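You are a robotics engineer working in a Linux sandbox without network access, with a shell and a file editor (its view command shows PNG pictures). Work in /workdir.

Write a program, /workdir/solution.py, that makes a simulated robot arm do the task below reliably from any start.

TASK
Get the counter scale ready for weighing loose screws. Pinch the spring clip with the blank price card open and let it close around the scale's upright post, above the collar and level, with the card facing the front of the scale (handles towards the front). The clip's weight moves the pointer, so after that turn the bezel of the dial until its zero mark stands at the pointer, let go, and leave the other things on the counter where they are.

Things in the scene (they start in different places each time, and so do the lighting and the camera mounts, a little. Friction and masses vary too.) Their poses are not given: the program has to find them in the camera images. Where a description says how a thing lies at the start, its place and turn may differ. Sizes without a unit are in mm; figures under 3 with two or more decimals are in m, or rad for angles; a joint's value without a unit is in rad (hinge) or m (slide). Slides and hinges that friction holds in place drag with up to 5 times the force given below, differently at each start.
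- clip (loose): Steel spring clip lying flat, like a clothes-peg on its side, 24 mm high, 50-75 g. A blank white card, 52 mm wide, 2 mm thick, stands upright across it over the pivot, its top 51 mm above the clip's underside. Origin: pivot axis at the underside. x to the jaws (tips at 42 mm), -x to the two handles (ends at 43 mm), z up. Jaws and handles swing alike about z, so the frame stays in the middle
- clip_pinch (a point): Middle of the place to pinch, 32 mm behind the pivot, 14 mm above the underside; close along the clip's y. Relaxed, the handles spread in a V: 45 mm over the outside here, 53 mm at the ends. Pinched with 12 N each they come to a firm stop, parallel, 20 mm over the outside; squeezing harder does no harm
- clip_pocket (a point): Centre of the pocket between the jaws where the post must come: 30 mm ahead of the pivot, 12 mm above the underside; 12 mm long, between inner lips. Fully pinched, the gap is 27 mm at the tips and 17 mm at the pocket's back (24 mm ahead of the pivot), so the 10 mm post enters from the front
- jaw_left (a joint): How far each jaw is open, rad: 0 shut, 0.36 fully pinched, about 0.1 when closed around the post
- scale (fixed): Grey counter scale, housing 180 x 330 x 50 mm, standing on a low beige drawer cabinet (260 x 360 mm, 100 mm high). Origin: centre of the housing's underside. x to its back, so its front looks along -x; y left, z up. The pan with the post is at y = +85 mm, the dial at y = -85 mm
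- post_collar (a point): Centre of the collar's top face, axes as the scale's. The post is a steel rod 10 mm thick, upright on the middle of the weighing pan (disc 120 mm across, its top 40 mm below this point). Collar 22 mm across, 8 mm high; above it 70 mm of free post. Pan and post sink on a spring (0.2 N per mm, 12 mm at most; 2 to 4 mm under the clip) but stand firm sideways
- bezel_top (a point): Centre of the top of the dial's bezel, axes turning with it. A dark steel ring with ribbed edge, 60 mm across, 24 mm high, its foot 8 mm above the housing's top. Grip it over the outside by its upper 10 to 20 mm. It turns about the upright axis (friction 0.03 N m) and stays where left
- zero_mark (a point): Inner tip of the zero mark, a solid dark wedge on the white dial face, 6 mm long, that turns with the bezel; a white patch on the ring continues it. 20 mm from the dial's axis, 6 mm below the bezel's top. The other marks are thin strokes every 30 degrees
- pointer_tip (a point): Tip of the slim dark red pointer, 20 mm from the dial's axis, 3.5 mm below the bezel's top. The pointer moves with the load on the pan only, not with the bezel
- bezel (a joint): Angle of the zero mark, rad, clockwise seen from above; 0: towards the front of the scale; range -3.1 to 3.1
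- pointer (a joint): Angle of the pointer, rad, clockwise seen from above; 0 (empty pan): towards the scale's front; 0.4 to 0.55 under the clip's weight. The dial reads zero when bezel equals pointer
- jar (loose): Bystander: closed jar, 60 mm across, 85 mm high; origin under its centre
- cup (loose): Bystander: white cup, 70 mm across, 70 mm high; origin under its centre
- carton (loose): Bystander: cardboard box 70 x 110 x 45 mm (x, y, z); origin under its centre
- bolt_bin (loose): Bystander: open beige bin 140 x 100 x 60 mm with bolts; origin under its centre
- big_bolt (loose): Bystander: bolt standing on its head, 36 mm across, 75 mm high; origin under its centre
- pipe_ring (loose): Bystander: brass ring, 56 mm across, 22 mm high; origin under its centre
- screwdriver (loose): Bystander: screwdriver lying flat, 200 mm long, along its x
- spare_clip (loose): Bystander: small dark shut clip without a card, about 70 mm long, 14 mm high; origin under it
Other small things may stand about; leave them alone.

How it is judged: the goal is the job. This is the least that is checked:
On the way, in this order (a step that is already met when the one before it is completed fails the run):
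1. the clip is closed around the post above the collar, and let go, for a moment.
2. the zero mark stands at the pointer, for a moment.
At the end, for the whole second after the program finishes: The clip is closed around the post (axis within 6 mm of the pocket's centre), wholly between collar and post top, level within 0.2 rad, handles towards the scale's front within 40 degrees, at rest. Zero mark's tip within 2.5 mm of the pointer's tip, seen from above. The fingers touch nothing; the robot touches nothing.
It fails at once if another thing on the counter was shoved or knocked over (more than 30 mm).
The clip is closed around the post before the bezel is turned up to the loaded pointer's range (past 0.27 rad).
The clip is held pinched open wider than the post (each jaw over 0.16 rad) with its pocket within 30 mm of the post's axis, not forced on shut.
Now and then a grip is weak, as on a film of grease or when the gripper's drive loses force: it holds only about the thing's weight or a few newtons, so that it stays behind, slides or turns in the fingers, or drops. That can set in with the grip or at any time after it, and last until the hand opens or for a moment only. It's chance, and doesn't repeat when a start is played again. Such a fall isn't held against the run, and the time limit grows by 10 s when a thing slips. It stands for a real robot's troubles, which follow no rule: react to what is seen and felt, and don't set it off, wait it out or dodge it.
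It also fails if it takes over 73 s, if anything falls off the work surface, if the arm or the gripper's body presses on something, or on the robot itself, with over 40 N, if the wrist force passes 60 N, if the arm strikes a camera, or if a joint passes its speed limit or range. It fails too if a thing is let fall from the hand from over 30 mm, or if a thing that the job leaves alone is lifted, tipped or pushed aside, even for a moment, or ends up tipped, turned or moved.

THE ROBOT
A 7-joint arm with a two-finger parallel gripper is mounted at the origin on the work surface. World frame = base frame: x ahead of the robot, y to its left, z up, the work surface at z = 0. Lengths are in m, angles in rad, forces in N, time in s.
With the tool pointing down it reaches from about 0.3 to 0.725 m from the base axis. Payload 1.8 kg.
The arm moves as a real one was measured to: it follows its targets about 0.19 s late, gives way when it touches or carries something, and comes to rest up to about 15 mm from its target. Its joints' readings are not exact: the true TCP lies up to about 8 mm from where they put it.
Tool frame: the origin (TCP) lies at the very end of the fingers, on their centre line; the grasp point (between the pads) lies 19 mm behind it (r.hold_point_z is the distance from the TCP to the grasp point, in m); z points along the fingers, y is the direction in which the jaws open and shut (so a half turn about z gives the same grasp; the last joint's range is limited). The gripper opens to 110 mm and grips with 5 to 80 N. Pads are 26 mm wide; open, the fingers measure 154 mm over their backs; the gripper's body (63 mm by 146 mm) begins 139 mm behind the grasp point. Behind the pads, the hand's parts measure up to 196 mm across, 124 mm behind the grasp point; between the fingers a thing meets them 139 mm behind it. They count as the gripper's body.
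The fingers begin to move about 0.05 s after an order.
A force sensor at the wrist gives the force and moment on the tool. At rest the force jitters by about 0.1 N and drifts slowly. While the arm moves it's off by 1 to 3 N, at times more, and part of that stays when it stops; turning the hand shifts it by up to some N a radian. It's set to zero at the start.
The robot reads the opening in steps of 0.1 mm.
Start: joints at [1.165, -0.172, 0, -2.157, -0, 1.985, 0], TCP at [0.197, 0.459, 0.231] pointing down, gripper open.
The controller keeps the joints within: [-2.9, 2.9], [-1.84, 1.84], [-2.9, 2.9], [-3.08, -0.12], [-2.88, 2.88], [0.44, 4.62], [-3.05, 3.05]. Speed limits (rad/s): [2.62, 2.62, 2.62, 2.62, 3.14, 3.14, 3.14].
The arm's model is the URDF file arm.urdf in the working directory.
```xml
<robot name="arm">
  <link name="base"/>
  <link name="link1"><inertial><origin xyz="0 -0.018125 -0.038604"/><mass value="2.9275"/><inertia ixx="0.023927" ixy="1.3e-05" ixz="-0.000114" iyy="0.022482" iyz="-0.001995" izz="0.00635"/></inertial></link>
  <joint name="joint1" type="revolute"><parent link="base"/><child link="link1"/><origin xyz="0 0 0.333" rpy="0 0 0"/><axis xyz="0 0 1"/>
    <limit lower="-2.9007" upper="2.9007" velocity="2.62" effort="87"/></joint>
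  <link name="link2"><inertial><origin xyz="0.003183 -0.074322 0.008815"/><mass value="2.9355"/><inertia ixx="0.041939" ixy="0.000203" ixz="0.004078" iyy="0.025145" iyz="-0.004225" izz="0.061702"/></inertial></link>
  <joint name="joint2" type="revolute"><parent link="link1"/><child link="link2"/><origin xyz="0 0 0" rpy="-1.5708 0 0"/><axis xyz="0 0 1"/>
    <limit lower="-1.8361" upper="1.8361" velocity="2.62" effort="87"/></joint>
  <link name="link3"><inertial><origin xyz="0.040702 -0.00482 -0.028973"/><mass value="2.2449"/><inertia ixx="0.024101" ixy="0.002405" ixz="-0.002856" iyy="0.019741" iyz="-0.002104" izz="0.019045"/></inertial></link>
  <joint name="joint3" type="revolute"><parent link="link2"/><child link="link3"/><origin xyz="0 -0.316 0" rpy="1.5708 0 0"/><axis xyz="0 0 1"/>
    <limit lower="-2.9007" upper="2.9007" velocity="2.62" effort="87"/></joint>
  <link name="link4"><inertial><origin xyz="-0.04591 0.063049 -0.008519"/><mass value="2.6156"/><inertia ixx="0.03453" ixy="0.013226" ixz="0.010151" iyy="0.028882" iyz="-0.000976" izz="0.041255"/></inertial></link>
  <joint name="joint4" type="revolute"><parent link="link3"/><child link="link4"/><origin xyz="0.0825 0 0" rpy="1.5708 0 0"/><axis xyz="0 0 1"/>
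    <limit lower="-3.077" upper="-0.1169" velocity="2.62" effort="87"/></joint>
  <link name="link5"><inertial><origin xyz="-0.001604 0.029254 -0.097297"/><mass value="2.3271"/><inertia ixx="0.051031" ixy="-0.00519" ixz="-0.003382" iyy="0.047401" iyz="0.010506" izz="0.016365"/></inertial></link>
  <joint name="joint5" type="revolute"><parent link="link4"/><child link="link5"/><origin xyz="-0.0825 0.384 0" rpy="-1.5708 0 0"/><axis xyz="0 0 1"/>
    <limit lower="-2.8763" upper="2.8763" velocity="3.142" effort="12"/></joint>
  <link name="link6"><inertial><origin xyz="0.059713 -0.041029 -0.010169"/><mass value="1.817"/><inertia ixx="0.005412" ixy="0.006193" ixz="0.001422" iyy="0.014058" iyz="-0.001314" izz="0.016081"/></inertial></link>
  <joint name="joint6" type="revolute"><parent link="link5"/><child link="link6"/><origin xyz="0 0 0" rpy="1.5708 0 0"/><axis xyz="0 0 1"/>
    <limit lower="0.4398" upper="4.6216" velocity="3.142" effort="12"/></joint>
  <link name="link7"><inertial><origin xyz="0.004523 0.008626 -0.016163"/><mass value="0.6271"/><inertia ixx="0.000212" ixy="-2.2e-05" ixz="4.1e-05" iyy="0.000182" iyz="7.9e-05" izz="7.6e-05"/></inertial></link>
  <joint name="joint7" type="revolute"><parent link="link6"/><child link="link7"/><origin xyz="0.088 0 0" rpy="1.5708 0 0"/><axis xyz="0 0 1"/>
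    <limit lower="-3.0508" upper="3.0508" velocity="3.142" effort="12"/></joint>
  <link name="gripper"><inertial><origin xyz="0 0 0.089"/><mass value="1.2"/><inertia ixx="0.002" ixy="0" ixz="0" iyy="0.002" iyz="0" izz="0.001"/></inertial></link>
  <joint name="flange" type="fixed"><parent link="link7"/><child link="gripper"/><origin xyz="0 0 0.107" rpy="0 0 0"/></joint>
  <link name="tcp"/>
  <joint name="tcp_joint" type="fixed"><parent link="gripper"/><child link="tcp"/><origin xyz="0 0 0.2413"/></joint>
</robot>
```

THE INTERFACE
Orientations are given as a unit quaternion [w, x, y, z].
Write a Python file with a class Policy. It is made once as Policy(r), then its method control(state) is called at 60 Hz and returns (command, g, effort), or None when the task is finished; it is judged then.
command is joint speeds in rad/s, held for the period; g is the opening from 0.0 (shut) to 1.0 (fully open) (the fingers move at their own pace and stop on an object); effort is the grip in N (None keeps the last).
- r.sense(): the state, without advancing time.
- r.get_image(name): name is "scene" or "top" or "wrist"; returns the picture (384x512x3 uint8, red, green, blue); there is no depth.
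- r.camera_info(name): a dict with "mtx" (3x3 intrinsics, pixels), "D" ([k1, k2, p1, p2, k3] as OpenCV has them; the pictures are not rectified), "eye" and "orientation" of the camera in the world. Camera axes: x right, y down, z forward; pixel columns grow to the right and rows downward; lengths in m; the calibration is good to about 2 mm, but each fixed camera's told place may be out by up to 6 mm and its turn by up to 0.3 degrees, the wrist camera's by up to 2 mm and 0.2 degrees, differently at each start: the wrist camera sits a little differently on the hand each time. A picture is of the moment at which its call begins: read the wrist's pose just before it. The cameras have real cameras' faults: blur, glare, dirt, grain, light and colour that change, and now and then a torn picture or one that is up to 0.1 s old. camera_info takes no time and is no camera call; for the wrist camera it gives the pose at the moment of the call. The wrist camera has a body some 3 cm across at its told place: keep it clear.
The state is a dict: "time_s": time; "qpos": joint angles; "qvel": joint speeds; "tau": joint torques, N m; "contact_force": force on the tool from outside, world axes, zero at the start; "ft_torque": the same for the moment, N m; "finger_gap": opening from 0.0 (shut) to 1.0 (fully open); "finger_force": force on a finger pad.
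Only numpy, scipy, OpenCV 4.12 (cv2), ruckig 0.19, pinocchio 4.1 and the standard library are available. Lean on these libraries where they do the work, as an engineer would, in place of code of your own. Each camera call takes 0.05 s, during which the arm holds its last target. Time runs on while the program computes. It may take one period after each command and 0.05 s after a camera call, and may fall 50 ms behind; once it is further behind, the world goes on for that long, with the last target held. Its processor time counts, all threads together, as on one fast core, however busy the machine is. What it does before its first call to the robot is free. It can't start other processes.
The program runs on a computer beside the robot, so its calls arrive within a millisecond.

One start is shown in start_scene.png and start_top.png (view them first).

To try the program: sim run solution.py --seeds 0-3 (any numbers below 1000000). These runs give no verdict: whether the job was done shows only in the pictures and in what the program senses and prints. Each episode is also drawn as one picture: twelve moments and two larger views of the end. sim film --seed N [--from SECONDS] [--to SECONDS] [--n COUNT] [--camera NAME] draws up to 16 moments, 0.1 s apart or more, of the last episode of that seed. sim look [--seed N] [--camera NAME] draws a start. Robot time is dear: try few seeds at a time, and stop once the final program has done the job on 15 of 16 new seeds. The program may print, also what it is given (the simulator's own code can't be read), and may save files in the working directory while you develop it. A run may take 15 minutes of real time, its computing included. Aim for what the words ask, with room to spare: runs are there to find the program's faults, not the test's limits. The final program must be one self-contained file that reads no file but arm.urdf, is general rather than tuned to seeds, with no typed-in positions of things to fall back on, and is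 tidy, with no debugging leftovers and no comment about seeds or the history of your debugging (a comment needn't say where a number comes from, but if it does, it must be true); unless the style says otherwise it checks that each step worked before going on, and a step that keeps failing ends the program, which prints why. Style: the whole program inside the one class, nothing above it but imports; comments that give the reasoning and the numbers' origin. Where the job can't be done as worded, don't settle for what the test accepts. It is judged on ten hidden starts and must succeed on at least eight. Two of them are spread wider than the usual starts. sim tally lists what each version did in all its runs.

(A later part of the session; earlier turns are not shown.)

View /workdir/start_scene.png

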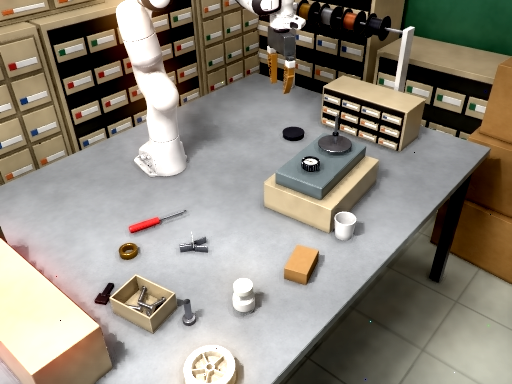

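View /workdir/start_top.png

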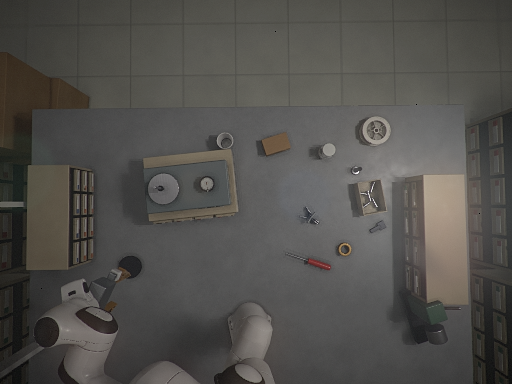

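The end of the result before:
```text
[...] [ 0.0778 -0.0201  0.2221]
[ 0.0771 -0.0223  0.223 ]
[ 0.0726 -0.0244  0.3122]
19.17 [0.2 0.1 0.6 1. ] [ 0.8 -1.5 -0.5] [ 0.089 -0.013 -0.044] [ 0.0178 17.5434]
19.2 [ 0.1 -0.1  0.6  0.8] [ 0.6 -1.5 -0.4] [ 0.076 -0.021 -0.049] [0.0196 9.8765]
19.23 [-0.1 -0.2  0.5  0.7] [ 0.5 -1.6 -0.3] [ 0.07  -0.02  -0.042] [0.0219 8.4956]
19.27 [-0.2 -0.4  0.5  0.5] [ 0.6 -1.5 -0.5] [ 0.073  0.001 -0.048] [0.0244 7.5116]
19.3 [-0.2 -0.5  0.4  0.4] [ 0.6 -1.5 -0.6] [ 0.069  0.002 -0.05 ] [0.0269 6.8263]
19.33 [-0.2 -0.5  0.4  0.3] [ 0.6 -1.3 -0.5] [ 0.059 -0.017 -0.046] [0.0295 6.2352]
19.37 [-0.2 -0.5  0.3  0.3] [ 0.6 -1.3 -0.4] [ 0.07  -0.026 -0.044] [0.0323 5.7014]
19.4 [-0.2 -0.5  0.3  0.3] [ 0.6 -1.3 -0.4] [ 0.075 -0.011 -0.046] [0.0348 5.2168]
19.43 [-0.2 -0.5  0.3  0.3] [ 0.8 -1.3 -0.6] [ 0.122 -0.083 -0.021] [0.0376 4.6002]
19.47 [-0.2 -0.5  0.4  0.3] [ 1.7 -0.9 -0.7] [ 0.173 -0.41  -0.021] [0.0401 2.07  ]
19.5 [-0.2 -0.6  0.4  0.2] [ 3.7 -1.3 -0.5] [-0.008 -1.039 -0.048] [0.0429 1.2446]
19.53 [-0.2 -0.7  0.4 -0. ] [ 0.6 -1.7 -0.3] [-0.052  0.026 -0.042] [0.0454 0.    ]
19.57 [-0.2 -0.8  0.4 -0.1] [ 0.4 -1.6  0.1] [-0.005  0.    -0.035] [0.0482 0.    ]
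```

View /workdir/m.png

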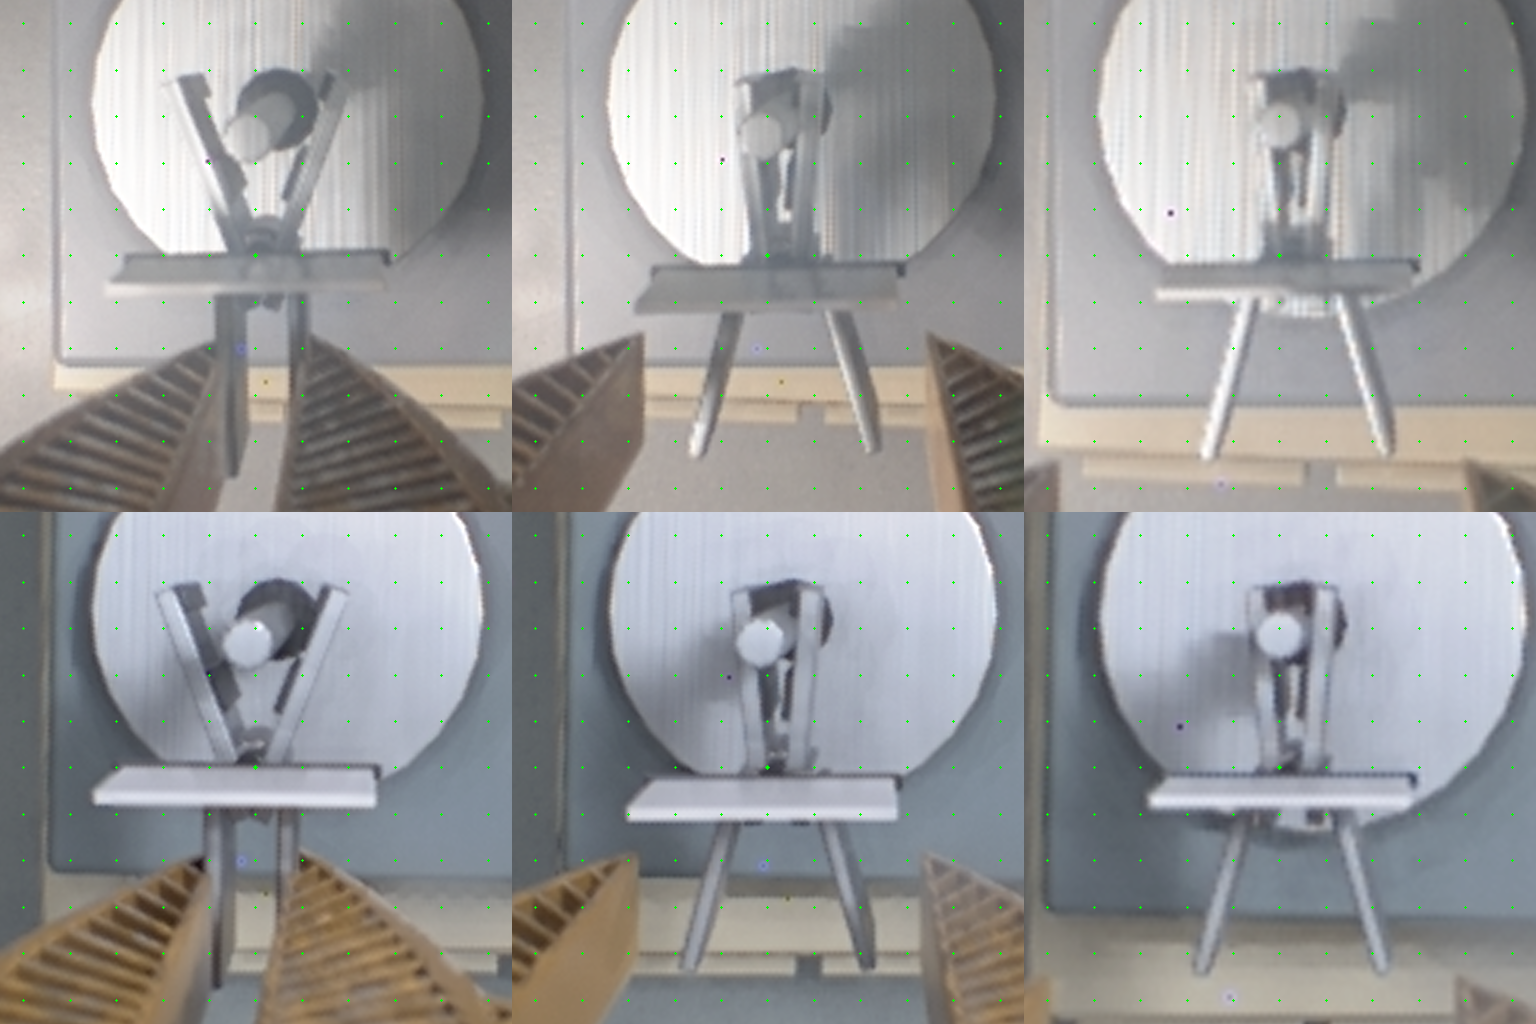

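```bash
cd /workdir; cat > solution.py <<'E'
from collections import deque

import cv2
import numpy as np
import pinocchio as pin
from ruckig import InputParameter, OutputParameter, Result, Ruckig, Synchronization
from scipy import fft, ndimage, optimize


class Policy:
    """Clamps the card clip on the scale's post, then turns the bezel's zero to the pointer.

    The top camera only says where to look. Every part is measured again by the wrist camera
    just before it is handled, so that the errors of the arm's readings drop out.
    The job is a generator that yields one joint speed command per period.
    A pose is (x, y, z, yaw), for the clip with an optional fifth entry: pitch, jaws down.
    The hand always points down; its x axis is the side that carries the camera.
    """

    DT = 1 / 60
    OPENING = 0.110

    # The scale, as described in the task. Only the pan's height was measured, in wrist pictures.
    CABINET_Z, HOUSING_Z, PAN_Z, BEZEL_Z = 0.100, 0.150, 0.168, 0.182
    COLLAR_Z = PAN_Z + 0.040
    POST_Z = COLLAR_Z + 0.070
    POST_Y, DIAL_Y = 0.085, -0.085

    # The clip, as described in the task; jaw angles when pinched and when closed on the post.
    CLIP_H, CARD_H, POCKET = 0.024, 0.051, 0.030
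    JAW_OPEN, JAW_ON_POST = 0.36, 0.10
    # As the handles' V closes, their ends stay put on the pads and the pivot moves ahead, by
    # about 6 mm in trials. Gripping 27 mm behind it ends up near the given pinch point (32 mm).
    GRIP_BACK = 0.027
    # On release the pivot comes back 3 mm before the jaws meet the post, so go in that far more.
    POST_DEPTH = POCKET - 0.003
    CLIP_GAP = 0.066      # 53 mm over the handles' ends; no wider, as neighbours may stand close
    PINCH_FORCE = 40.0    # 12 N opens the clip, the rest keeps it from tipping in the pads
    TIP_CLEARANCE = 0.004
    CARRY_Z = COLLAR_Z + 0.024 + TIP_CLEARANCE   # the clip in the middle of the 70 mm of free post
    OVER_POST_Z = POST_Z + 0.040

    # Friction leaves each joint short of its target. About half of the dead band seen in trial
    # moves is fed forward (more made joint 4 hunt); SAG cancels the standing offset seen there.
    DEAD_BAND = np.array([0.004, 0.007, 0.005, 0.010, 0.010, 0.017, 0.011])
    SAG = np.array([0.0, -0.010, 0.0, -0.004, 0.0, -0.002, 0.0])
    SPEED_MAX = 0.85 * np.array([2.62, 2.62, 2.62, 2.62, 3.14, 3.14, 3.14])
    Q7_MAX = 2.95         # 0.1 rad inside the last joint's range

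    class Failure(Exception):
        """A step has kept failing; the message says which."""

    def __init__(self, r):
        cv2.setNumThreads(1)
        self.r = r
        self.model = pin.buildModelFromUrdf("arm.urdf")
        self.data = self.model.createData()
        self.tcp = self.model.getFrameId("tcp")
        self.state = r.sense()
        self.q_plan = np.array(self.state["qpos"])
        self.q_sent = self.q_plan.copy()
        self.q_recent = deque([self.q_plan], maxlen=14)   # 0.23 s: a little over the arm's lag
        self.q_trim = np.zeros(7)
        self.ruckig, self.plan, self.plan_next = Ruckig(4, self.DT), InputParameter(4), OutputParameter(4)
        self.plan.current_position = self.hand()
        self.plan.synchronization = Synchronization.Phase  # straight lines
        self.gap, self.effort = self.OPENING, self.PINCH_FORCE
        self.post = None   # on the table under the post's axis, with the scale's yaw
        self.steps = self.job()

    def control(self, state):
        self.state = state
        try:
            return next(self.steps), self.gap / self.OPENING, self.effort
        except StopIteration:
            self.say("done")
        except self.Failure as why:
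            self.say(f"giving up: {why}")
        return None

    def say(self, text):
        print(f"[{self.state['time_s']:4.1f} s] {text}")

    # ------------------------------------------------------------------ the job

    def job(self):
        top = self.look("top")
        hints = self.clip_hints(top)
        yield from self.survey_scale(top)
        for _ in range(4):
            clip = yield from self.locate_clip(hints)
            if (yield from self.move_clip(clip)):
                break
            # After a slip the clip is most likely under the hand or where it was picked up.
            hints = [self.hand(), clip]
        else:
            raise self.Failure("the clip could not be put on the post in four tries")
        yield from self.zero_dial()

    def survey_scale(self, top):
        """Finds the scale from above, then measures the post with nothing in the hand."""
        for _ in range(3):
            scale, score = self.find_scale(top, (0.5, 0.0), (160, 288), 0.005, np.arange(-1.5, 1.51, 0.05))
            if score > 0.35:
                yield from self.rise(self.OVER_POST_Z, 0.05)
                yield from self.move(self.over(scale, -0.06, 0.04, self.OVER_POST_Z))
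                yield from self.settle(0.01)
                view = self.look("wrist")
                scale, _ = self.find_scale(view, scale, (160, 160), 0.003, scale[3] + np.arange(-0.1, 0.11, 0.02))
                self.post = np.r_[self.place(scale, (0, self.POST_Y, 0)), scale[3]]
                if self.measure_post(view):
                    return
            top = self.look("top")
        raise self.Failure("the scale's pan was not found")

    def locate_clip(self, hints):
        """Visits the likely places with the wrist camera until it shows the clip lying flat."""
        self.gap = self.CLIP_GAP
        for last_round in (False, True):
            for hint in hints:
                z = self.safe_height(hint, hint)
                yield from self.travel(self.over(np.r_[hint[:2], 0, hint[3]], -self.GRIP_BACK, 0, z))
                yield from self.settle(0.01)
                view = self.look("wrist")
                found = [fit for level in (0.0, self.HOUSING_Z, self.PAN_Z - 0.003)
                         if level == 0 or np.hypot(*(hint[:2] - self.post[:2])) < 0.25
                         for fit in self.find_clip(view, hint, (200, 200), 0.002, level)
                         if abs(self.ground(fit[0]) - level) < 0.03]
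                clip, score = max(found, key=lambda fit: fit[1], default=(None, 0.0))
                self.say(f"clip {clip} {score:.2f}")
                if score > 0.38:
                    return clip
            if not last_round:
                # Swing the arm aside so that it hides nothing from the top camera.
                yield from self.travel(self.reachable((0.0, 0.4, self.OVER_POST_Z), np.pi / 2))
                yield from self.settle(0.01)
                hints = self.clip_hints(self.look("top"))
        raise self.Failure("no clip lying flat was found")

    def move_clip(self, clip):
        """One try at taking the clip to the post. Leaves the hand open and empty either way."""
        if not (yield from self.reach_clip(clip)):
            return False
        home = self.planned()
        self.effort = self.PINCH_FORCE
        gap = yield from self.fingers(0.0)
        # The stop is at 20 mm; the soft fingers make that read about 16.5 mm at this force.
        held, score = self.find_held(self.look("wrist"), [(x, 0, -self.TIP_CLEARANCE, 0, 0) for x in (0.028, 0.032, 0.036, 0.040)])
        self.say(f"pinched {gap:.4f} {held} {score:.2f}")
        if not 0.013 < gap < 0.021 or score < 0.25:
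            self.say("the clip is not pinched open")
            yield from self.fingers(self.CLIP_GAP, 0.4)
            return False

        def slipped():
            return abs(self.finger_gap() - gap) > 0.004

        yield from self.move(home + [0, 0, 0.02, 0], 0.1, stop=slipped)
        yield from self.settle(0.008)
        if (not slipped() and self.still_held(self.look("wrist"), held)
                and (yield from self.carry(slipped)) and (yield from self.insert(held, slipped))):
            yield from self.fingers(self.CLIP_GAP, 0.8)
            return (yield from self.check_mounted())
        self.say(f"the clip has slipped {self.finger_gap():.4f}")
        self.look("wrist")
        yield from self.put_back(home)
        return False

    def reach_clip(self, clip):
        """Brings the open fingers down beside the handles, just clear of what the clip lies on."""
        yield from self.travel(self.over(clip, -self.GRIP_BACK, 0, 0.075))
        yield from self.settle()
        view = self.look("wrist")
        clip, score = self.search(view, self.clip_lines(), self.ridge_map, clip, (128, 128), 0.0013,
                                  clip[3] + np.arange(-0.2, 0.21, 0.04), clip[2])[0]
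        clip, match = self.snap(view, self.clip_edges(0.0), clip, [0, 1, 3], (0.002, 0.0012))
        self.say(f"clip {clip} {score:.2f} {match:.2f}")
        if score < 0.25 or match < 0.3:
            self.say("from close by this is not the clip")
            return False
        yield from self.move(self.over(clip, -self.GRIP_BACK, 0, 0.04), 0.15)
        yield from self.settle(0.002)
        # The arm's height readings may be 8 mm out, so the surface is found by touch.
        touched = self.push_detector(3.0)
        if (yield from self.move(self.over(clip, -self.GRIP_BACK, 0, 0.012), 0.06, 0.004, touched)):
            yield from self.move(self.over(clip, -self.GRIP_BACK, 0, -0.02), 0.02, stop=touched)
        height = self.hand()[2] - clip[2]
        self.say(f"touch {height:.4f}")
        yield from self.move(self.over(clip, -self.GRIP_BACK, 0, height + self.TIP_CLEARANCE))
        yield from self.settle(0.0025)
        if height > 0.014:
            self.say("a finger came down on something")
        return height <= 0.014

    def carry(self, slipped):
        """Takes the clip along the scale's front until its jaws face the post from 30 mm."""
        corner = self.over(self.post, -0.12, -0.12, self.CARRY_Z)
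        return ((yield from self.travel(corner, 0.04, slipped))
                and (yield from self.move(self.over(self.post, -0.11, 0, self.CARRY_Z), 0.3, stop=slipped)))

    def insert(self, held, slipped):
        """Slides the open jaws around the post. Both are measured in the same picture."""
        yield from self.settle()
        pocket = self.place(held, (self.POST_DEPTH, 0, self.CLIP_H / 2))
        for _ in range(4):
            view = self.look("wrist")
            if slipped() or not self.still_held(view, held):
                return False
            self.measure_post(view)
            miss = (view["hand"] @ np.r_[pocket, 1])[:2] - self.post[:2]
            self.say(f"miss {miss}")
            if np.hypot(*miss) < 0.002:   # the lips guide the post in from about 2 mm away
                return True
            blocked = self.push_detector(8.0, axes=[0, 1])
            if not (yield from self.move(self.over(self.post, -pocket[0], -pocket[1], self.CARRY_Z), 0.06,
                                         stop=lambda: slipped() or blocked())):
                return False
            yield from self.settle(0.001, 1.0)
        return np.hypot(*miss) < 0.004

    def check_mounted(self):
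        yield from self.rise(self.OVER_POST_Z)
        yield from self.settle(0.01)
        view = self.look("wrist")
        self.measure_post(view)
        guess = np.r_[self.place(self.post, (-self.POCKET, 0, self.CARRY_Z - 0.008)), self.post[3], 0]
        clip, score = self.snap(view, self.clip_edges(self.JAW_ON_POST), guess, [0, 1, 2, 3], (0.003, 0.0015))
        self.say(f"on post {clip} {score:.2f} {self.place(clip, (0.03, 0, 0)) - self.post[:3]}")
        return score > 0.25

    def put_back(self, home):
        """Lays a clip that has shifted in the fingers down where it came from, which levels it."""
        if self.finger_gap() > 0.004:
            if np.hypot(*(self.planned() - self.post)[:2]) < 0.12:
                yield from self.move(self.over(self.post, -0.12, 0, self.CARRY_Z), 0.15)
            if self.planned()[2] > home[2] + 0.05:
                yield from self.travel(home + [0, 0, 0.09, 0])
                yield from self.settle(0.005)
                self.look("wrist")
            yield from self.move(home, 0.06, stop=self.push_detector(12.0))
            yield from self.settle(0.003, 0.6)
            self.look("wrist")
        yield from self.fingers(self.CLIP_GAP, 0.4)

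    def zero_dial(self):
        """Reads the dial, turns the bezel by the difference and lets go, until it reads zero."""
        self.gap = 0.090   # 15 mm to spare on each side of the bezel
        dial = np.r_[self.place(self.post, (0, self.DIAL_Y - self.POST_Y, self.BEZEL_Z)), self.post[3]]
        yield from self.travel(self.over(dial, -0.02, 0, 0.035))
        for tries in range(6):
            yield from self.settle()
            reading = self.read_dial(self.look("wrist"), dial)
            if reading is None:
                # Glare or dirt on the lens: look from a little to one side.
                yield from self.move(self.over(dial, -0.03, 0.015 * (-1) ** tries, 0.035))
                continue
            dial, mark, pointer = reading
            self.say(f"pointer at {pointer:.2f} rad, zero mark at {mark:.2f} rad")
            if not 0.25 < pointer < 0.75:
                raise self.Failure("the pointer does not show the clip's weight")
            if abs(pointer - mark) < 0.04:   # 0.8 mm at the tips
                return
            yield from self.turn_bezel(dial, np.clip(pointer - mark, -2.4, 2.4))
        raise self.Failure("the zero mark could not be brought to the pointer")

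    def turn_bezel(self, dial, turn):
        """Turns the bezel clockwise by `turn`, the wrist's stroke centred on the scale's yaw."""
        start = dial + [0, 0, 0, turn / 2]
        yield from self.move(self.over(start, 0, 0, 0.015))
        yield from self.settle()
        if (yield from self.move(self.over(start, 0, 0, -0.015), 0.08, stop=self.push_detector(8.0))):
            yield from self.settle(0.002, 1.0)
            self.effort = 25.0   # the worst drag, 0.15 N m, takes 2.5 N of friction per pad
            gap = yield from self.fingers(0.0)
            if abs(gap - 0.058) < 0.006:
                yield from self.move(self.planned() - [0, 0, 0, turn])
                yield from self.settle(0.002, 1.0)
            yield from self.fingers(0.090)
        yield from self.rise(dial[2] + 0.035)

    # ------------------------------------------------------------------ geometry

    @staticmethod
    def wrap(angle):
        return (angle + np.pi) % (2 * np.pi) - np.pi

    @staticmethod
    def place(pose, points):
        """Points given in the frame of `pose`, in the frame that `pose` is given in."""
        pitch = pose[4] if len(pose) > 4 else 0.0
        return np.asarray(points) @ pin.rpy.rpyToMatrix(0.0, pitch, pose[3]).T + pose[:3]

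    def ground(self, pose):
        """Height of the table or of the scale's housing, whichever is under `pose`."""
        x, y, _ = self.place((0, 0, 0, -self.post[3]), pose[:3] - self.post[:3])
        return self.HOUSING_Z if abs(x) < 0.09 and abs(y + self.POST_Y) < 0.165 else 0.0

    def tool(self, q):
        pin.framesForwardKinematics(self.model, self.data, np.asarray(q))
        return self.data.oMf[self.tcp].copy()

    def hand(self):
        """The hand's pose by the joint readings, its yaw unwrapped to follow the last joint."""
        q = self.state["qpos"]
        T, near = self.tool(q), q[0] - q[6]
        return np.r_[T.translation, near + self.wrap(np.arctan2(T.rotation[1, 0], T.rotation[0, 0]) - near)]

    def planned(self):
        return np.array(self.plan.current_position)

    def finger_gap(self):
        return self.state["finger_gap"] * self.OPENING

    def solve(self, pose, q):
        """Inverse kinematics from a nearby q. Joint 3 stays put, which keeps the elbow up."""
        R = pin.rpy.rpyToMatrix(np.pi, 0.0, pose[3])
        q, used = q.copy(), [0, 1, 3, 4, 5, 6]
        for _ in range(2):
            T = self.tool(q)
            error = np.r_[pose[:3] - T.translation, pin.log3(R @ T.rotation.T)]
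            J = pin.computeFrameJacobian(self.model, self.data, q, self.tcp, pin.LOCAL_WORLD_ALIGNED)[:, used]
            q[used] += np.linalg.solve(J.T @ J + 1e-4 * np.eye(6), J.T @ error)
        return q

    def reachable(self, position, yaw):
        """The nearest hand pose that the arm can take.

        By the URDF the wrist is 0.088 m inside and 0.015 m above (TCP height, from the shoulder)
        and reaches 0.72 m. The last joint's range leaves a gap of +-0.2 rad in yaw; a clip
        lying that way is taken askew and squares itself in the pinch.
        """
        x, y, z = position
        bearing = np.arctan2(y, x)
        radius = np.clip(np.hypot(x, y), 0.27, 0.088 + np.sqrt(0.70 ** 2 - (z + 0.015) ** 2))
        q7 = np.clip(self.wrap(bearing - yaw), -self.Q7_MAX, self.Q7_MAX)
        return np.array([radius * np.cos(bearing), radius * np.sin(bearing), z, bearing - q7])

    def over(self, frame, x, y, z):
        """Hand pose at (x, y, z) in `frame`, turned as the frame is."""
        return self.reachable(self.place(frame, (x, y, z)), frame[3])

    def safe_height(self, a, b):
        """Height at which hand and clip clear everything on the straight way from a to b."""
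        passing = np.linalg.norm(np.linspace(a[:2], b[:2], 30) - self.post[:2], axis=1).min()
        return self.OVER_POST_Z if passing < 0.125 else self.CARRY_Z

    # ------------------------------------------------------------------ motion

    def tick(self):
        """Joint speeds that make the arm, and not just its target, follow the plan."""
        q = self.state["qpos"]
        self.q_recent.append(self.q_plan)
        # A joint that has stuck short of a resting plan is nudged on; in motion the nudge fades.
        resting = np.abs(self.q_plan - self.q_recent[0]) < 0.02
        nudge = 0.04 * np.tanh((self.q_recent[0] - q) / 0.005) * (np.abs(self.state["qvel"]) < 0.03)
        self.q_trim += self.DT * np.where(resting, nudge, 2.0 * (self.SAG - self.q_trim))
        self.q_trim = np.clip(self.q_trim, -0.03, 0.03)   # also bounds the push against an obstacle
        target = self.q_plan + self.q_trim + self.DEAD_BAND * np.tanh((self.q_plan - q) / 0.005)
        speed = np.clip((target - self.q_sent) / self.DT, -self.SPEED_MAX, self.SPEED_MAX)
        self.q_sent = self.q_sent + speed * self.DT
        return speed

    def follow(self):
        """Advances the plan by one period; False once it has arrived."""
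        result = self.ruckig.update(self.plan, self.plan_next)
        self.plan_next.pass_to_input(self.plan)
        self.q_plan = self.solve(self.planned(), self.q_plan)
        return result == Result.Working

    def move(self, pose, speed=0.45, blend=0.0, stop=None):
        """Moves to `pose`, handing over to the next move `blend` short of it. False if stopped."""
        plan = self.plan
        plan.target_position = pose
        plan.max_velocity = [speed] * 3 + [1.7]
        plan.max_acceleration = [1.2] * 3 + [5.0]
        plan.max_jerk = [8.0] * 3 + [30.0]
        while True:
            moving = self.follow()
            yield self.tick()
            if stop and stop():
                return False
            if not moving or np.linalg.norm((self.planned() - pose) * [1, 1, 1, 0.1]) < blend:
                return True

    def rise(self, z, blend=0.0, stop=None):
        here = self.planned()
        return (yield from self.move(np.r_[here[:2], max(z, here[2]), here[3]], blend=blend, stop=stop))

    def travel(self, pose, blend=0.0, stop=None):
        """Up, across and down; the corners are cut by less than the height to spare."""
        z = max(self.safe_height(self.planned(), pose), pose[2])
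        return ((yield from self.rise(z, 0.025, stop))
                and (yield from self.move(self.reachable(np.r_[pose[:2], z], pose[3]), blend=max(blend, 0.03), stop=stop))
                and (yield from self.move(pose, blend=blend, stop=stop)))

    def settle(self, tolerance=0.003, limit=1.5):
        """Waits until the hand stands still at the planned pose (0.01 rad counts as 1 mm)."""
        for _ in range(round(limit / self.DT)):
            error = (self.hand() - self.planned()) * [1, 1, 1, 0.1]
            if np.linalg.norm(error) < tolerance and np.abs(self.state["qvel"]).max() < 0.02:
                break
            yield self.tick()

    def fingers(self, gap, seconds=0.0):
        """Moves the fingers towards `gap` over `seconds` and returns where they came to rest."""
        for self.gap in np.linspace(self.finger_gap(), gap, round(seconds / self.DT) + 2)[1:]:
            yield self.tick()
        recent = deque(maxlen=9)
        for _ in range(120):
            recent.append(self.finger_gap())
            if len(recent) == recent.maxlen and np.ptp(recent) < 0.0003:
                break
            yield self.tick()
        return recent[-1]

    def push_detector(self, newtons, axes=(2,)):
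        """Test for contact. It goes by the change from now, as the sensor's zero wanders."""
        zero = np.array(self.state["contact_force"])
        return lambda: np.linalg.norm((self.state["contact_force"] - zero)[list(axes)]) > newtons

    # ------------------------------------------------------------------ seeing the parts

    def find_scale(self, view, centre, shape, cell, yaws):
        layers = [self.rectangle(0.130, 0.180, self.CABINET_Z), self.rectangle(0.090, 0.165, self.HOUSING_Z),
                  self.circle(self.POST_Y, 0.060, self.PAN_Z, 90), self.circle(self.DIAL_Y, 0.025, self.BEZEL_Z, 60)]
        return self.search(view, layers, self.edge_map, centre, shape, cell, yaws)[0]

    def measure_post(self, view):
        """Updates the post from the rims of pan and collar, whose size also gives their height."""
        rims = np.vstack([self.circle(0, 0.060, self.PAN_Z, 120), self.circle(0, 0.011, self.COLLAR_Z, 40)])
        post, match = self.snap(view, rims, self.post, [0, 1, 2], (0.008, 0.004, 0.002))
        self.say(f"post {post} {match:.2f}")
        good = match > 0.25 and abs(post[2]) < 0.015
        if good:
            self.post = post
        return good

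    def find_clip(self, view, centre, shape, cell, z=0.0):
        return self.search(view, self.clip_lines(), self.ridge_map, centre, shape, cell,
                           np.arange(0, 2 * np.pi, 0.12), z)

    def clip_hints(self, top):
        """The three most clip-like places within the arm's reach."""
        found = self.find_clip(top, (0.45, 0.0), (240, 480), 0.003)
        self.say(f"hints {found}")
        return [pose for pose, _ in found]

    def find_held(self, view, guesses, free=(0, 1, 3)):
        """Pose of the pinched clip in the hand's frame: the best fit from any of the guesses."""
        view = dict(view, P=view["P"] @ view["hand"])
        edges = self.clip_edges(self.JAW_OPEN)
        return max((self.snap(view, edges, guess, list(free), (0.003, 0.0015)) for guess in guesses),
                   key=lambda fit: fit[1])

    def still_held(self, view, held):
        now, match = self.find_held(view, [held], (0, 1, 3, 4))
        self.say(f"held {now - held} {match:.2f}")
        return match > 0.25 and np.abs(now - held)[:2].max() < 0.002 and abs(now[4]) < 0.06

    def read_dial(self, view, dial):
        """(dial pose, zero mark's angle, pointer's angle), or None if one cannot be made out."""
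        # The brass hub marks the axis: the one yellow spot, 5 mm across.
        cell, corner, border = 0.00025, dial[:2] - 0.020, 20
        face = self.plan_view(view, corner, (160, 160), cell, dial[2] - 0.003)
        yellow = face @ [0.3, 1.0, -1.3]
        hub = (ndimage.gaussian_filter(yellow, 6) - ndimage.gaussian_filter(yellow, 14))[border:-border, border:-border]
        dial = np.r_[corner + cell * (border + np.array(np.unravel_index(hub.argmax(), hub.shape))), dial[2:]]
        step = 0.005
        angles = np.arange(-np.pi, np.pi, step)

        def ring(inner, outer, depth, half_width):
            """By angle, how a radial stroke of this width differs in colour from its sides."""
            r = np.linspace(inner, outer, 10)[:, None]
            points = np.stack(np.broadcast_arrays(-r * np.cos(angles), r * np.sin(angles), -depth), axis=2)
            strip = self.sample(view["image"], view["P"], self.place(dial, points)).mean(axis=0)
            near, wide = (ndimage.gaussian_filter1d(strip, k * half_width / r.mean() / step, axis=0, mode="wrap")
                          for k in (0.6, 2.5))
            return near - wide

        # The zero mark is a white patch on the ring with a dark wedge inside it; the pointer is red.
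        mark = (ring(0.027, 0.0305, 0.0, 0.0025) - ring(0.0205, 0.024, 0.006, 0.0015)).mean(axis=1)
        pointer = ring(0.008, 0.017, 0.0035, 0.001) @ [1.5, -1.5, -0.5]
        self.say(f"dial {dial} {hub.max():.2f} {mark.max():.2f} {pointer.max():.2f}")
        if hub.max() < 0.04 or mark.max() < 0.15 or pointer.max() < 0.05:
            return None
        return dial, angles[mark.argmax()], angles[pointer.argmax()]

    # ------------------------------------------------------------------ outlines
    # An outline has a row per point: x, y, z and the direction of its (level) normal.

    @staticmethod
    def line(a, b, z, step=0.002):
        dx, dy = np.subtract(b, a)
        n = max(2, round(np.hypot(dx, dy) / step))
        return np.c_[np.linspace(a, b, n), np.full(n, z), np.full(n, np.arctan2(-dx, dy))]

    @staticmethod
    def circle(y, radius, z, n):
        a = np.arange(n) * 2 * np.pi / n
        return np.c_[radius * np.cos(a), y + radius * np.sin(a), np.full(n, z), a]

    def rectangle(self, x, y, z):
        corners = [(-x, -y), (x, -y), (x, y), (-x, y)]
        return np.vstack([self.line(corners[i - 1], corners[i], z, 0.008) for i in range(4)])

    def on_both_halves(self, a, b, turn):
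        """A line on the clip's top, swung about the pivot by `turn`, and its mirror image."""
        a, b = self.place((0, 0, 0, turn), [(*a, 0), (*b, 0)])[:, :2]
        return np.vstack([self.line(a * flip, b * flip, self.CLIP_H) for flip in ((1, 1), (1, -1))])

    def clip_lines(self):
        """Centre lines of the shut clip's top faces; offsets as measured in wrist pictures."""
        jaws = self.on_both_halves((0.008, 0.004), (0.041, 0.004), 0.0)
        handles = self.on_both_halves((-0.014, 0.0085), (-0.046, 0.0085), -self.JAW_OPEN)
        return [np.vstack([jaws, handles]), self.line((0, -0.025), (0, 0.025), self.CARD_H)]

    def clip_edges(self, jaw):
        """Edges of those faces: jaws 4 mm thick, handles 3 mm, card 2 mm."""
        rows = [self.line((x, -0.024), (x, 0.024), self.CARD_H) for x in (-0.001, 0.001)]
        rows += [self.on_both_halves((0.008, y), (0.041, y), jaw) for y in (0.002, 0.006)]
        # The ends are short, but it is they that fix the clip's length and height.
        rows += [self.on_both_halves((0.042, 0.0025), (0.042, 0.0055), jaw)] * 4
        rows += [self.line((-0.0003, y), (0.0003, y), self.CARD_H) for y in (-0.026, 0.026)] * 4
        if jaw < self.JAW_OPEN:   # else the fingers hide the handles
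            rows += [self.on_both_halves((-0.016, y), (-0.045, y), jaw - self.JAW_OPEN) for y in (0.007, 0.010)]
        return np.vstack(rows)

    # ------------------------------------------------------------------ pictures

    def look(self, name):
        """A view from a camera at rest. The median of three shots drops a torn or stale one."""
        shots = [self.r.get_image(name)]
        info, tool = self.r.camera_info(name), self.tool(self.r.sense()["qpos"])
        shots += [self.r.get_image(name) for _ in range(2)]
        return self.view(np.median(shots, axis=0), info, tool)

    def view(self, picture, info, tool):
        """Rectified picture and its projection. In log brightness, contrast ignores exposure."""
        image = cv2.undistort(np.float32(picture), info["mtx"], info["D"])
        R = pin.Quaternion(*map(float, info["orientation"])).normalized().matrix()
        return {"image": np.log(image + 20), "focal": info["mtx"][0, 0],
                "P": info["mtx"] @ np.c_[R.T, -R.T @ info["eye"]],
                "hand": tool.homogeneous @ np.diag([1.0, -1.0, -1.0, 1.0])}

    @staticmethod
    def project(P, points):
        u = points @ P[:, :3].T + P[:, 3]
        return u[..., :2] / u[..., 2:]

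    def sample(self, image, P, points):
        return cv2.remap(image, np.float32(self.project(P, points)), None, cv2.INTER_LINEAR,
                         borderMode=cv2.BORDER_REPLICATE)

    @staticmethod
    def plan_view(view, corner, shape, cell, z):
        """The picture laid out on the level plane at height z: rows along x, columns along y."""
        H = view["P"] @ np.array([[0, cell, corner[0]], [cell, 0, corner[1]], [0, 0, z], [0, 0, 1]])
        return cv2.warpPerspective(view["image"], H, shape[::-1], flags=cv2.INTER_LINEAR | cv2.WARP_INVERSE_MAP,
                                   borderMode=cv2.BORDER_REPLICATE)

    @staticmethod
    def edge_map(image):
        """Edges of either polarity, as strength (0 to 1) times exp(2i * normal's direction)."""
        image = cv2.GaussianBlur(image, (0, 0), 0.6)
        gx, gy = cv2.Scharr(image, -1, 0, 1), cv2.Scharr(image, -1, 1, 0)
        xx, yy, xy = (cv2.GaussianBlur(p.sum(axis=2), (0, 0), 1.0) for p in (gx * gx, gy * gy, gx * gy))
        return (xx - yy + 2j * xy) / (xx + yy + 5 * np.median(xx + yy) + 1e-6)

    @staticmethod
    def ridge_map(image):
        """The same for thin bright lines, which is how the clip's top faces show on the table."""
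        grey = cv2.GaussianBlur(image.mean(axis=2), (0, 0), 0.8)
        xx, yy, xy = (cv2.Sobel(grey, -1, *order) for order in ((0, 2), (2, 0), (1, 1)))
        bend = yy - xx - 2j * xy
        size = np.abs(bend) + 1e-6
        return np.clip(0.5 - (xx + yy) / size, 0, 1) * bend / (size + max(10 * np.median(size), 0.1))

    def search(self, view, layers, feature, centre, shape, cell, yaws, z=0.0):
        """The three best (pose, score) of an outline standing at height z, over a grid and yaws.

        Each layer lies at one height, so in that height's plan view matching is a correlation.
        """
        corner = np.asarray(centre[:2]) - np.array(shape) * cell / 2
        maps = [fft.fft2(np.complex64(feature(self.plan_view(view, corner, shape, cell, z + rows[0, 2]))))
                for rows in layers]
        best, best_yaw = np.full(shape, -1.0), np.zeros(shape)
        for yaw in yaws:
            spectrum = 0
            for rows, seen in zip(layers, maps):
                cells = -np.rint(self.place((0, 0, 0, yaw), rows[:, :3]) / cell).astype(int)
                kernel = np.zeros(shape, np.complex64)
                np.add.at(kernel, (cells[:, 0], cells[:, 1]), np.exp(-2j * (rows[:, 3] + yaw)))
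                spectrum = spectrum + fft.fft2(kernel) * seen
            score = fft.ifft2(spectrum).real / sum(map(len, layers))
            best_yaw[score > best] = yaw
            best = np.maximum(best, score)
        if feature is self.ridge_map:
            # The clip is grey on grey, unlike the bolts in their beige bin: colour counts against it.
            colour = self.plan_view(view, corner, shape, cell, z + self.CLIP_H)
            warmth = cv2.GaussianBlur(colour[..., 0] - colour[..., 2], (0, 0), 0.004 / cell)
            tint = np.clip(np.abs(warmth - np.median(warmth)) / 0.25, 0, 1)
            best -= 0.5 * ndimage.uniform_filter(tint, round(0.08 / cell))
        # The correlation wraps around, so scores at the grid's border mean nothing.
        border = round(0.03 / cell)
        best[:border] = best[-border:] = best[:, :border] = best[:, -border:] = -1
        found = []
        for _ in range(3):
            i, j = map(int, np.unravel_index(best.argmax(), shape))
            found.append((np.r_[corner + cell * np.array([i, j]), z, best_yaw[i, j]], best[i, j]))
            cv2.circle(best, (j, i), round(0.06 / cell), -1, -1)
        return found

    def snap(self, view, rows, pose, free, reaches):
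        """Refines the `free` entries of a pose by pulling the outline onto the picture's edges.

        Edges of either polarity count, since steel shows lighter or darker than what is behind
        it. Returns the pose and the share of the outline that lies on a clear edge.
        """
        points, normals = rows[:, :3], np.c_[np.cos(rows[:, 3]), np.sin(rows[:, 3]), np.zeros(len(rows))]
        pose, P = np.array(pose, float), view["P"]
        image = cv2.GaussianBlur(view["image"], (0, 0), 0.8)
        pixel = P[2] @ np.r_[self.place(pose, points.mean(axis=0)), 1] / view["focal"]
        for reach in reaches:
            # Along each normal, take the strongest edge, the nearer ones preferred.
            offsets = np.arange(-reach, reach, pixel / 4)
            before, after = (self.sample(image, P, self.place(pose, points[:, None] + (offsets[:, None] + side) * normals[:, None]))
                             for side in (-pixel, pixel))
            contrast = np.sqrt(((after - before) ** 2).mean(axis=2))
            strength = contrast / (contrast + 0.1) * (contrast == ndimage.maximum_filter1d(contrast, 3, axis=1))
            strength[:, [0, -1]] = 0
            pick = (strength * np.exp(-(offsets / reach) ** 2)).argmax(axis=1)
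            weight = strength[np.arange(len(rows)), pick]
            edges = points + offsets[pick, None] * normals
            seen = self.project(P, self.place(pose, edges))
            along = self.project(P, self.place(pose, edges + pixel * np.cross(normals, (0, 0, 1)))) - seen
            across = along[:, ::-1] * [1, -1] / np.linalg.norm(along, axis=1)[:, None]

            def misses(values):
                trial = pose.copy()
                trial[free] = values
                return ((self.project(P, self.place(trial, points)) - seen) * across).sum(axis=1)

            pose[free] = optimize.least_squares(lambda values: np.sqrt(weight) * misses(values), pose[free],
                                                loss="cauchy", f_scale=max(0.35, 0.14 * reach / pixel),
                                                x_scale="jac", max_nfev=12).x
        return pose, np.mean(weight * (np.abs(misses(pose[free])) < 0.8))
E
sh run.sh 17-22
```

```text
seed 17: ran (33.21 s, 0.26 s of it while the program computed)
  peaks (forces smoothed over 0.04 s; joint_speed as a share of its limit): {'wrist_N': 8.49, 'joint_speed': 0.61}
  printed:
    [ 0.0 s] hints [(array([ 0.537, -0.39 ,  0.   ,  1.44 ]), 0.3599725188687444), (array([0.156, 0.681, 0.   , 1.56 ]), 0.27897150814533234), (array([0.267, 0.453, 0.   , 3.12 ]), 0.24012775532901287)]
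    [ 2.5 s] post [0.6159 0.2452 0.001  0.01  ] 0.64
    [ 5.8 s] clip [ 0.553 -0.41   0.     1.44 ] 0.67
    [ 8.2 s] clip [ 0.5524 -0.4081  0.      1.4592] 0.58 0.53
    [12.3 s] touch 0.0024
    [13.7 s] pinched 0.0165 [ 0.041  -0.0016 -0.004   0.0067  0.    ] 0.44
    [14.5 s] held [ 0.0006  0.0002  0.      0.001  -0.0134] 0.37
    [18.6 s] held [-0.0013  0.0001  0.     -0.0041  0.0432] 0.41
    [18.6 s] post [0.616  0.2472 0.0032 0.01  ] 0.45
    [18.6 s] miss [-0.042  -0.0027]
    [20.7 s] held [-0.0014  0.0002  0.     -0.006   0.0438] 0.41
    [20.7 s] post [0.6156 0.2455 0.0033 0.01  ] 0.51
    [20.7 s] miss [0.0003 0.0015]
    [22.7 s] post [ 0.6168  0.2447 -0.0021  0.01  ] 0.50
    [22.7 s] on post [0.5865 0.2447 0.2287 0.0123 0.    ] 0.29 [-0.0003  0.0004  0.2308]
    [25.0 s] dial [0.6087 0.0735 0.1799 0.01  ] 0.15 0.82 0.20
    [25.0 s] pointer at 0.46 rad, zero mark at -0.89 rad
    [31.8 s] dial [0.6085 0.0735 0.1799 0.01  ] 0.15 0.51 0.19
    [31.8 s] pointer at 0.49 rad, zero mark at 0.45 rad
    [31.8 s] done
    tag 63420
seed 18: ran (32.31 s, 0.24 s of it while the program computed)
  peaks (forces smoothed over 0.04 s; joint_speed as a share of its limit): {'wrist_N': 6.29, 'joint_speed': 0.42}
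  printed:
    [ 0.0 s] hints [(array([ 0.486, -0.222,  0.   ,  0.24 ]), 0.3212899658828974), (array([ 0.417, -0.576,  0.   ,  1.56 ]), 0.22909871488809586), (array([ 0.456, -0.675,  0.   ,  3.12 ]), 0.22589163482189178)]
    [ 2.6 s] post [ 0.6616  0.2333  0.002  -0.09  ] 0.61
    [ 5.1 s] clip [ 0.488 -0.244  0.     0.24 ] 0.66
    [ 6.8 s] clip [ 0.4872 -0.2422  0.      0.2659] 0.55 0.57
    [ 9.6 s] touch 0.0019
    [11.0 s] pinched 0.0165 [ 0.0348 -0.0002 -0.004   0.0105  0.    ] 0.45
    [12.0 s] held [-0.0013  0.0002  0.      0.0007  0.0248] 0.45
    [15.7 s] held [-0.0004  0.0003  0.     -0.0086  0.0083] 0.33
    [15.7 s] post [ 0.6622  0.2353  0.0036 -0.09  ] 0.50
    [15.7 s] miss [-0.049   0.0033]
    [17.9 s] held [-0.0007 -0.      0.      0.0041  0.0126] 0.39
    [17.9 s] post [ 0.6617  0.2334  0.0031 -0.09  ] 0.43
    [17.9 s] miss [0.     0.0027]
    [19.2 s] held [-0.0008  0.0001  0.      0.0004  0.0132] 0.41
    [19.2 s] post [ 0.6616  0.2334  0.0035 -0.09  ] 0.45
    [19.2 s] miss [0.0012 0.0004]
    [21.3 s] post [ 0.6625  0.2326 -0.0014 -0.09  ] 0.48
    [21.3 s] on post [ 0.6313  0.2362  0.2132 -0.0931  0.    ] 0.32 [-0.0013  0.0008  0.2146]
    [23.7 s] dial [ 0.6387  0.0628  0.1806 -0.09  ] 0.07 0.26 0.08
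    [23.7 s] pointer at 0.51 rad, zero mark at -0.05 rad
    [30.9 s] dial [ 0.6382  0.063   0.1806 -0.09  ] 0.08 0.24 0.08
    [30.9 s] pointer at 0.55 rad, zero mark at 0.53 rad
    [30.9 s] done
    tag 89846
seed 19: ran (31.21 s, 0.26 s of it while the program computed)
  peaks (forces smoothed over 0.04 s; joint_speed as a share of its limit): {'wrist_N': 7.13, 'joint_speed': 0.7}
  printed:
    [ 0.0 s] hints [(array([ 0.396, -0.288,  0.   ,  1.92 ]), 0.5163211142644286), (array([0.582, 0.198, 0.   , 6.24 ]), 0.2394498586654663), (array([0.174, 0.672, 0.   , 1.56 ]), 0.23314167745411396)]
    [ 2.5 s] post [ 0.5662  0.3362 -0.0011 -0.09  ] 0.59
    [ 5.5 s] clip [ 0.392 -0.304  0.     1.92 ] 0.62
    [ 7.3 s] clip [ 0.3915 -0.3016  0.      1.9643] 0.66 0.69
    [10.1 s] touch 0.0017
    [11.6 s] pinched 0.0165 [ 0.035   0.0002 -0.004  -0.0201  0.    ] 0.58
    [12.6 s] held [-0.0012  0.0001  0.     -0.0015  0.0241] 0.51
    [16.8 s] held [-0.0009 -0.0003  0.     -0.0018  0.0206] 0.50
    [16.8 s] post [ 0.5664  0.3379  0.0026 -0.09  ] 0.61
    [16.8 s] miss [-0.0481  0.0037]
    [18.9 s] held [-0.001  -0.0003  0.      0.0035  0.0239] 0.53
    [18.9 s] post [ 0.5661  0.336   0.0019 -0.09  ] 0.48
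    [18.9 s] miss [0.0002 0.0019]
    [21.0 s] post [ 0.5673  0.3353 -0.0024 -0.09  ] 0.53
    [21.0 s] on post [ 0.5361  0.3382  0.2176 -0.0909  0.    ] 0.32 [-0.0013  0.0001  0.22  ]
    [23.0 s] dial [ 0.542   0.165   0.1796 -0.09  ] 0.16 0.82 0.17
    [23.0 s] pointer at 0.51 rad, zero mark at -0.55 rad
    [29.8 s] dial [ 0.5425  0.1657  0.1796 -0.09  ] 0.16 0.69 0.20
    [29.8 s] pointer at 0.52 rad, zero mark at 0.48 rad
    [29.8 s] done
    tag 19027
seed 20: ran (3.87 s, 0.25 s of it while the program computed)
  peaks (forces smoothed over 0.04 s; joint_speed as a share of its limit): {'wrist_N': 3.65, 'joint_speed': 0.39}
  printed:
    [ 0.0 s] hints [(array([ 0.513, -0.342,  0.   ,  0.48 ]), 0.3950207307934761), (array([0.171, 0.66 , 0.   , 1.56 ]), 0.22657359018921852), (array([ 0.729, -0.333,  0.   ,  1.56 ]), 0.21004266291856766)]
    [ 2.4 s] post [0.5826 0.3059 0.001  0.07  ] 0.67
    Traceback (most recent call last):
      File "/workdir/dev/rec.py", line 659, in control
        try: o=Core.control(s,st)
               ~~~~~~~~~~~~^^^^^^
      File "/workdir/dev/rec.py", line 74, in control
        return next(self.steps), self.gap / self.OPENING, self.effort
               ~~~~^^^^^^^^^^^^
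      File "/workdir/dev/rec.py", line 91, in job
        clip = yield from self.locate_clip(hints)
               ^^^^^^^^^^^^^^^^^^^^^^^^^^^^^^^^^^
      File "/workdir/dev/rec.py", line 122, in locate_clip
        yield from self.travel(self.over(np.r_[hint[:2], 0, hint[3]], -self.GRIP_BACK, 0, z))
      File "/workdir/dev/rec.py", line 392, in travel
        return ((yield from self.rise(z, 0.025, stop))
                 ^^^^^^^^^^^^^^^^^^^^^^^^^^^^^^^^^^^^
      File "/workdir/dev/rec.py", line 387, in rise
        return (yield from self.move(np.r_[here[:2], max(z, here[2]), here[3]], blend=blend, stop=stop))
                ^^^^^^^^^^^^^^^^^^^^^^^^^^^^^^^^^^^^^^^^^^^^^^^^^^^^^^^^^^^^^^^^^^^^^^^^^^^^^^^^^^^^^^^
      File "/workdir/dev/rec.py", line 378, in move
        moving = self.follow()
      File "/workdir/dev/rec.py", line 365, in follow
        result = self.ruckig.update(self.plan, self.plan_next)
    ruckig.RuckigError: 
    [ruckig] error in step 2 in dof: 3 for t sync: 0.000000 input: 
    inp.synchronization = Synchronization.Phase
    inp.current_position = [0.5180758176054748, 0.2519512602595579, 0.318, 0.05000000000000104]
    inp.current_velocity = [-2.775557561562891e-17, 5.551115123125783e-17, 2.775557561562891e-17, 2.220446049250313e-16]
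    inp.current_acceleration = [0, 0, 0, 0]
    inp.target_position = [0.5180758176054748, 0.2519512602595579, 0.318, 0.05000000000000104]
    inp.target_velocity = [0, 0, 0, 0]
    inp.target_acceleration = [0, 0, 0, 0]
    inp.max_velocity = [0.45, 0.45, 0.45, 1.7]
    inp.max_acceleration = [1.2, 1.2, 1.2, 5]
    inp.max_jerk = [8, 8, 8, 30]
    inp.max_position = [inf, inf, inf, inf]
    inp.min_position = [-inf, -inf, -inf, -inf]
    
    
    tag 7039
seed 21: ran (72.08 s, 0.33 s of it while the program computed)
  peaks (forces smoothed over 0.04 s; joint_speed as a share of its limit): {'wrist_N': 5.85, 'joint_speed': 0.67}
  printed:
    [ 0.0 s] hints [(array([ 0.633, -0.24 ,  0.   ,  0.96 ]), 0.43262002896517515), (array([0.177, 0.672, 0.   , 1.56 ]), 0.2594922259449959), (array([0.726, 0.033, 0.   , 3.12 ]), 0.2565455585718155)]
    [ 2.8 s] post [ 0.5673  0.2006 -0.0006 -0.11  ] 0.62
    [ 5.1 s] clip [ 0.629 -0.254  0.     1.08 ] 0.53
    [ 6.8 s] clip [ 0.6269 -0.2514  0.      1.0311] 0.67 0.56
    [ 9.7 s] touch 0.0028
    [11.3 s] pinched 0.0165 [ 0.0355  0.0002 -0.004   0.011   0.    ] 0.56
    [12.1 s] held [-0.0011 -0.0001  0.      0.0037  0.0283] 0.51
    [15.5 s] held [-0.0018 -0.0003  0.      0.006   0.0459] 0.50
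    [15.5 s] post [ 0.5681  0.2033  0.0016 -0.11  ] 0.60
    [15.5 s] miss [-0.0478  0.0014]
    [17.6 s] held [-0.0021 -0.      0.      0.0025  0.0461] 0.50
    [17.6 s] the clip has slipped 0.0165
    [26.6 s] clip [ 0.6273 -0.2524  0.      1.08  ] 0.64
    [28.3 s] clip [ 0.627  -0.2509  0.      1.0479] 0.70 0.56
    [31.3 s] touch 0.0029
    [33.0 s] pinched 0.0165 [ 0.0349  0.0002 -0.004   0.0081  0.    ] 0.54
    [33.8 s] held [-0.0011 -0.0001  0.      0.0059  0.0289] 0.49
    [37.4 s] held [-0.0017 -0.0004  0.      0.0084  0.044 ] 0.48
    [37.4 s] post [ 0.5684  0.2033  0.002  -0.11  ] 0.65
    [37.4 s] miss [-0.0493  0.0058]
    [39.4 s] held [-0.0022 -0.0001  0.      0.0071  0.0509] 0.46
    [39.4 s] the clip has slipped 0.0165
    [48.2 s] clip [ 0.6276 -0.2524  0.      1.08  ] 0.64
    [50.0 s] clip [ 0.6266 -0.2512  0.      1.0655] 0.67 0.60
    [53.0 s] touch 0.0025
    [54.5 s] pinched 0.0166 [ 0.0347  0.0005 -0.004   0.02    0.    ] 0.54
    [55.3 s] held [-0.0005 -0.0001  0.      0.0032  0.0128] 0.46
    [58.9 s] held [-0.0013 -0.0004  0.      0.0058  0.0352] 0.48
    [58.9 s] post [ 0.5682  0.2034  0.0018 -0.11  ] 0.63
    [58.9 s] miss [-0.0492  0.0063]
    [61.1 s] held [-0.0016  0.0002  0.     -0.003   0.0356] 0.45
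    [61.1 s] post [ 0.5677  0.2014  0.0003 -0.11  ] 0.46
    [61.1 s] miss [0.0005 0.0018]
    [63.1 s] post [ 0.5689  0.2003 -0.0041 -0.11  ] 0.54
    [63.1 s] on post [ 0.5379  0.2044  0.2149 -0.1213  0.    ] 0.38 [-0.0012  0.0005  0.219 ]
    [65.2 s] dial [ 0.5352  0.0313  0.1779 -0.11  ] 0.17 0.82 0.23
    [65.2 s] pointer at 0.48 rad, zero mark at 0.08 rad
    [70.6 s] dial [ 0.535   0.0318  0.1779 -0.11  ] 0.17 0.82 0.23
    [70.6 s] pointer at 0.47 rad, zero mark at 0.46 rad
    [70.6 s] done
    tag 1696
seed 22: ran (29.41 s, 0.21 s of it while the program computed)
  peaks (forces smoothed over 0.04 s; joint_speed as a share of its limit): {'wrist_N': 8.19, 'joint_speed': 0.51}
  printed:
    [ 0.0 s] hints [(array([ 0.465, -0.243,  0.   ,  5.16 ]), 0.5692633735015988), (array([ 0.453, -0.684,  0.   ,  3.12 ]), 0.22085317969322205), (array([ 0.126, -0.63 ,  0.   ,  3.36 ]), 0.20465171337127686)]
    [ 2.6 s] post [ 0.4469  0.3001 -0.0012  0.11  ] 0.62
    [ 5.2 s] clip [ 0.471 -0.249  0.     5.28 ] 0.56
    [ 6.9 s] clip [ 0.4703 -0.2461  0.      5.2148] 0.71 0.60
    [ 9.7 s] touch 0.0017
    [11.1 s] pinched 0.0165 [ 0.0325 -0.0002 -0.004   0.006   0.    ] 0.56
    [12.0 s] held [ 0.0005 -0.0002  0.      0.0044 -0.0123] 0.62
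    [15.1 s] held [-0.0002 -0.0004  0.     -0.0001  0.0062] 0.45
    [15.1 s] post [0.447  0.3028 0.0012 0.11  ] 0.57
    [15.1 s] miss [-0.0505 -0.0106]
    [17.3 s] held [-0.0007 -0.      0.     -0.0033  0.0167] 0.48
    [17.3 s] post [ 0.4475  0.3009 -0.0005  0.11  ] 0.47
    [17.3 s] miss [-0.0009  0.0022]
    [18.3 s] held [-0.0011  0.      0.     -0.0023  0.0235] 0.45
    [18.3 s] post [ 0.4474  0.3007 -0.0005  0.11  ] 0.47
    [18.3 s] miss [ 0.0009 -0.0002]
    [20.4 s] post [ 0.4485  0.3    -0.0046  0.11  ] 0.55
    [20.4 s] on post [0.4178 0.2968 0.2206 0.1109 0.    ] 0.33 [-0.0008  0.0001  0.2252]
    [22.4 s] dial [0.4592 0.1278 0.1774 0.11  ] 0.18 0.88 0.21
    [22.4 s] pointer at 0.42 rad, zero mark at -0.49 rad
    [28.0 s] dial [0.4589 0.129  0.1774 0.11  ] 0.18 0.89 0.21
    [28.0 s] pointer at 0.42 rad, zero mark at 0.40 rad
    [28.0 s] done
    tag 28321
seed 17 drawn, picture: /workdir/pics/film_14_17.png
seed 18 drawn, picture: /workdir/pics/film_14_18.png
seed 19 drawn, picture: /workdir/pics/film_14_19.png
seed 20 drawn, picture: /workdir/pics/film_14_20.png
seed 21 drawn, picture: /workdir/pics/film_14_21.png
seed 22 drawn, picture: /workdir/pics/film_14_22.png
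6 run
```

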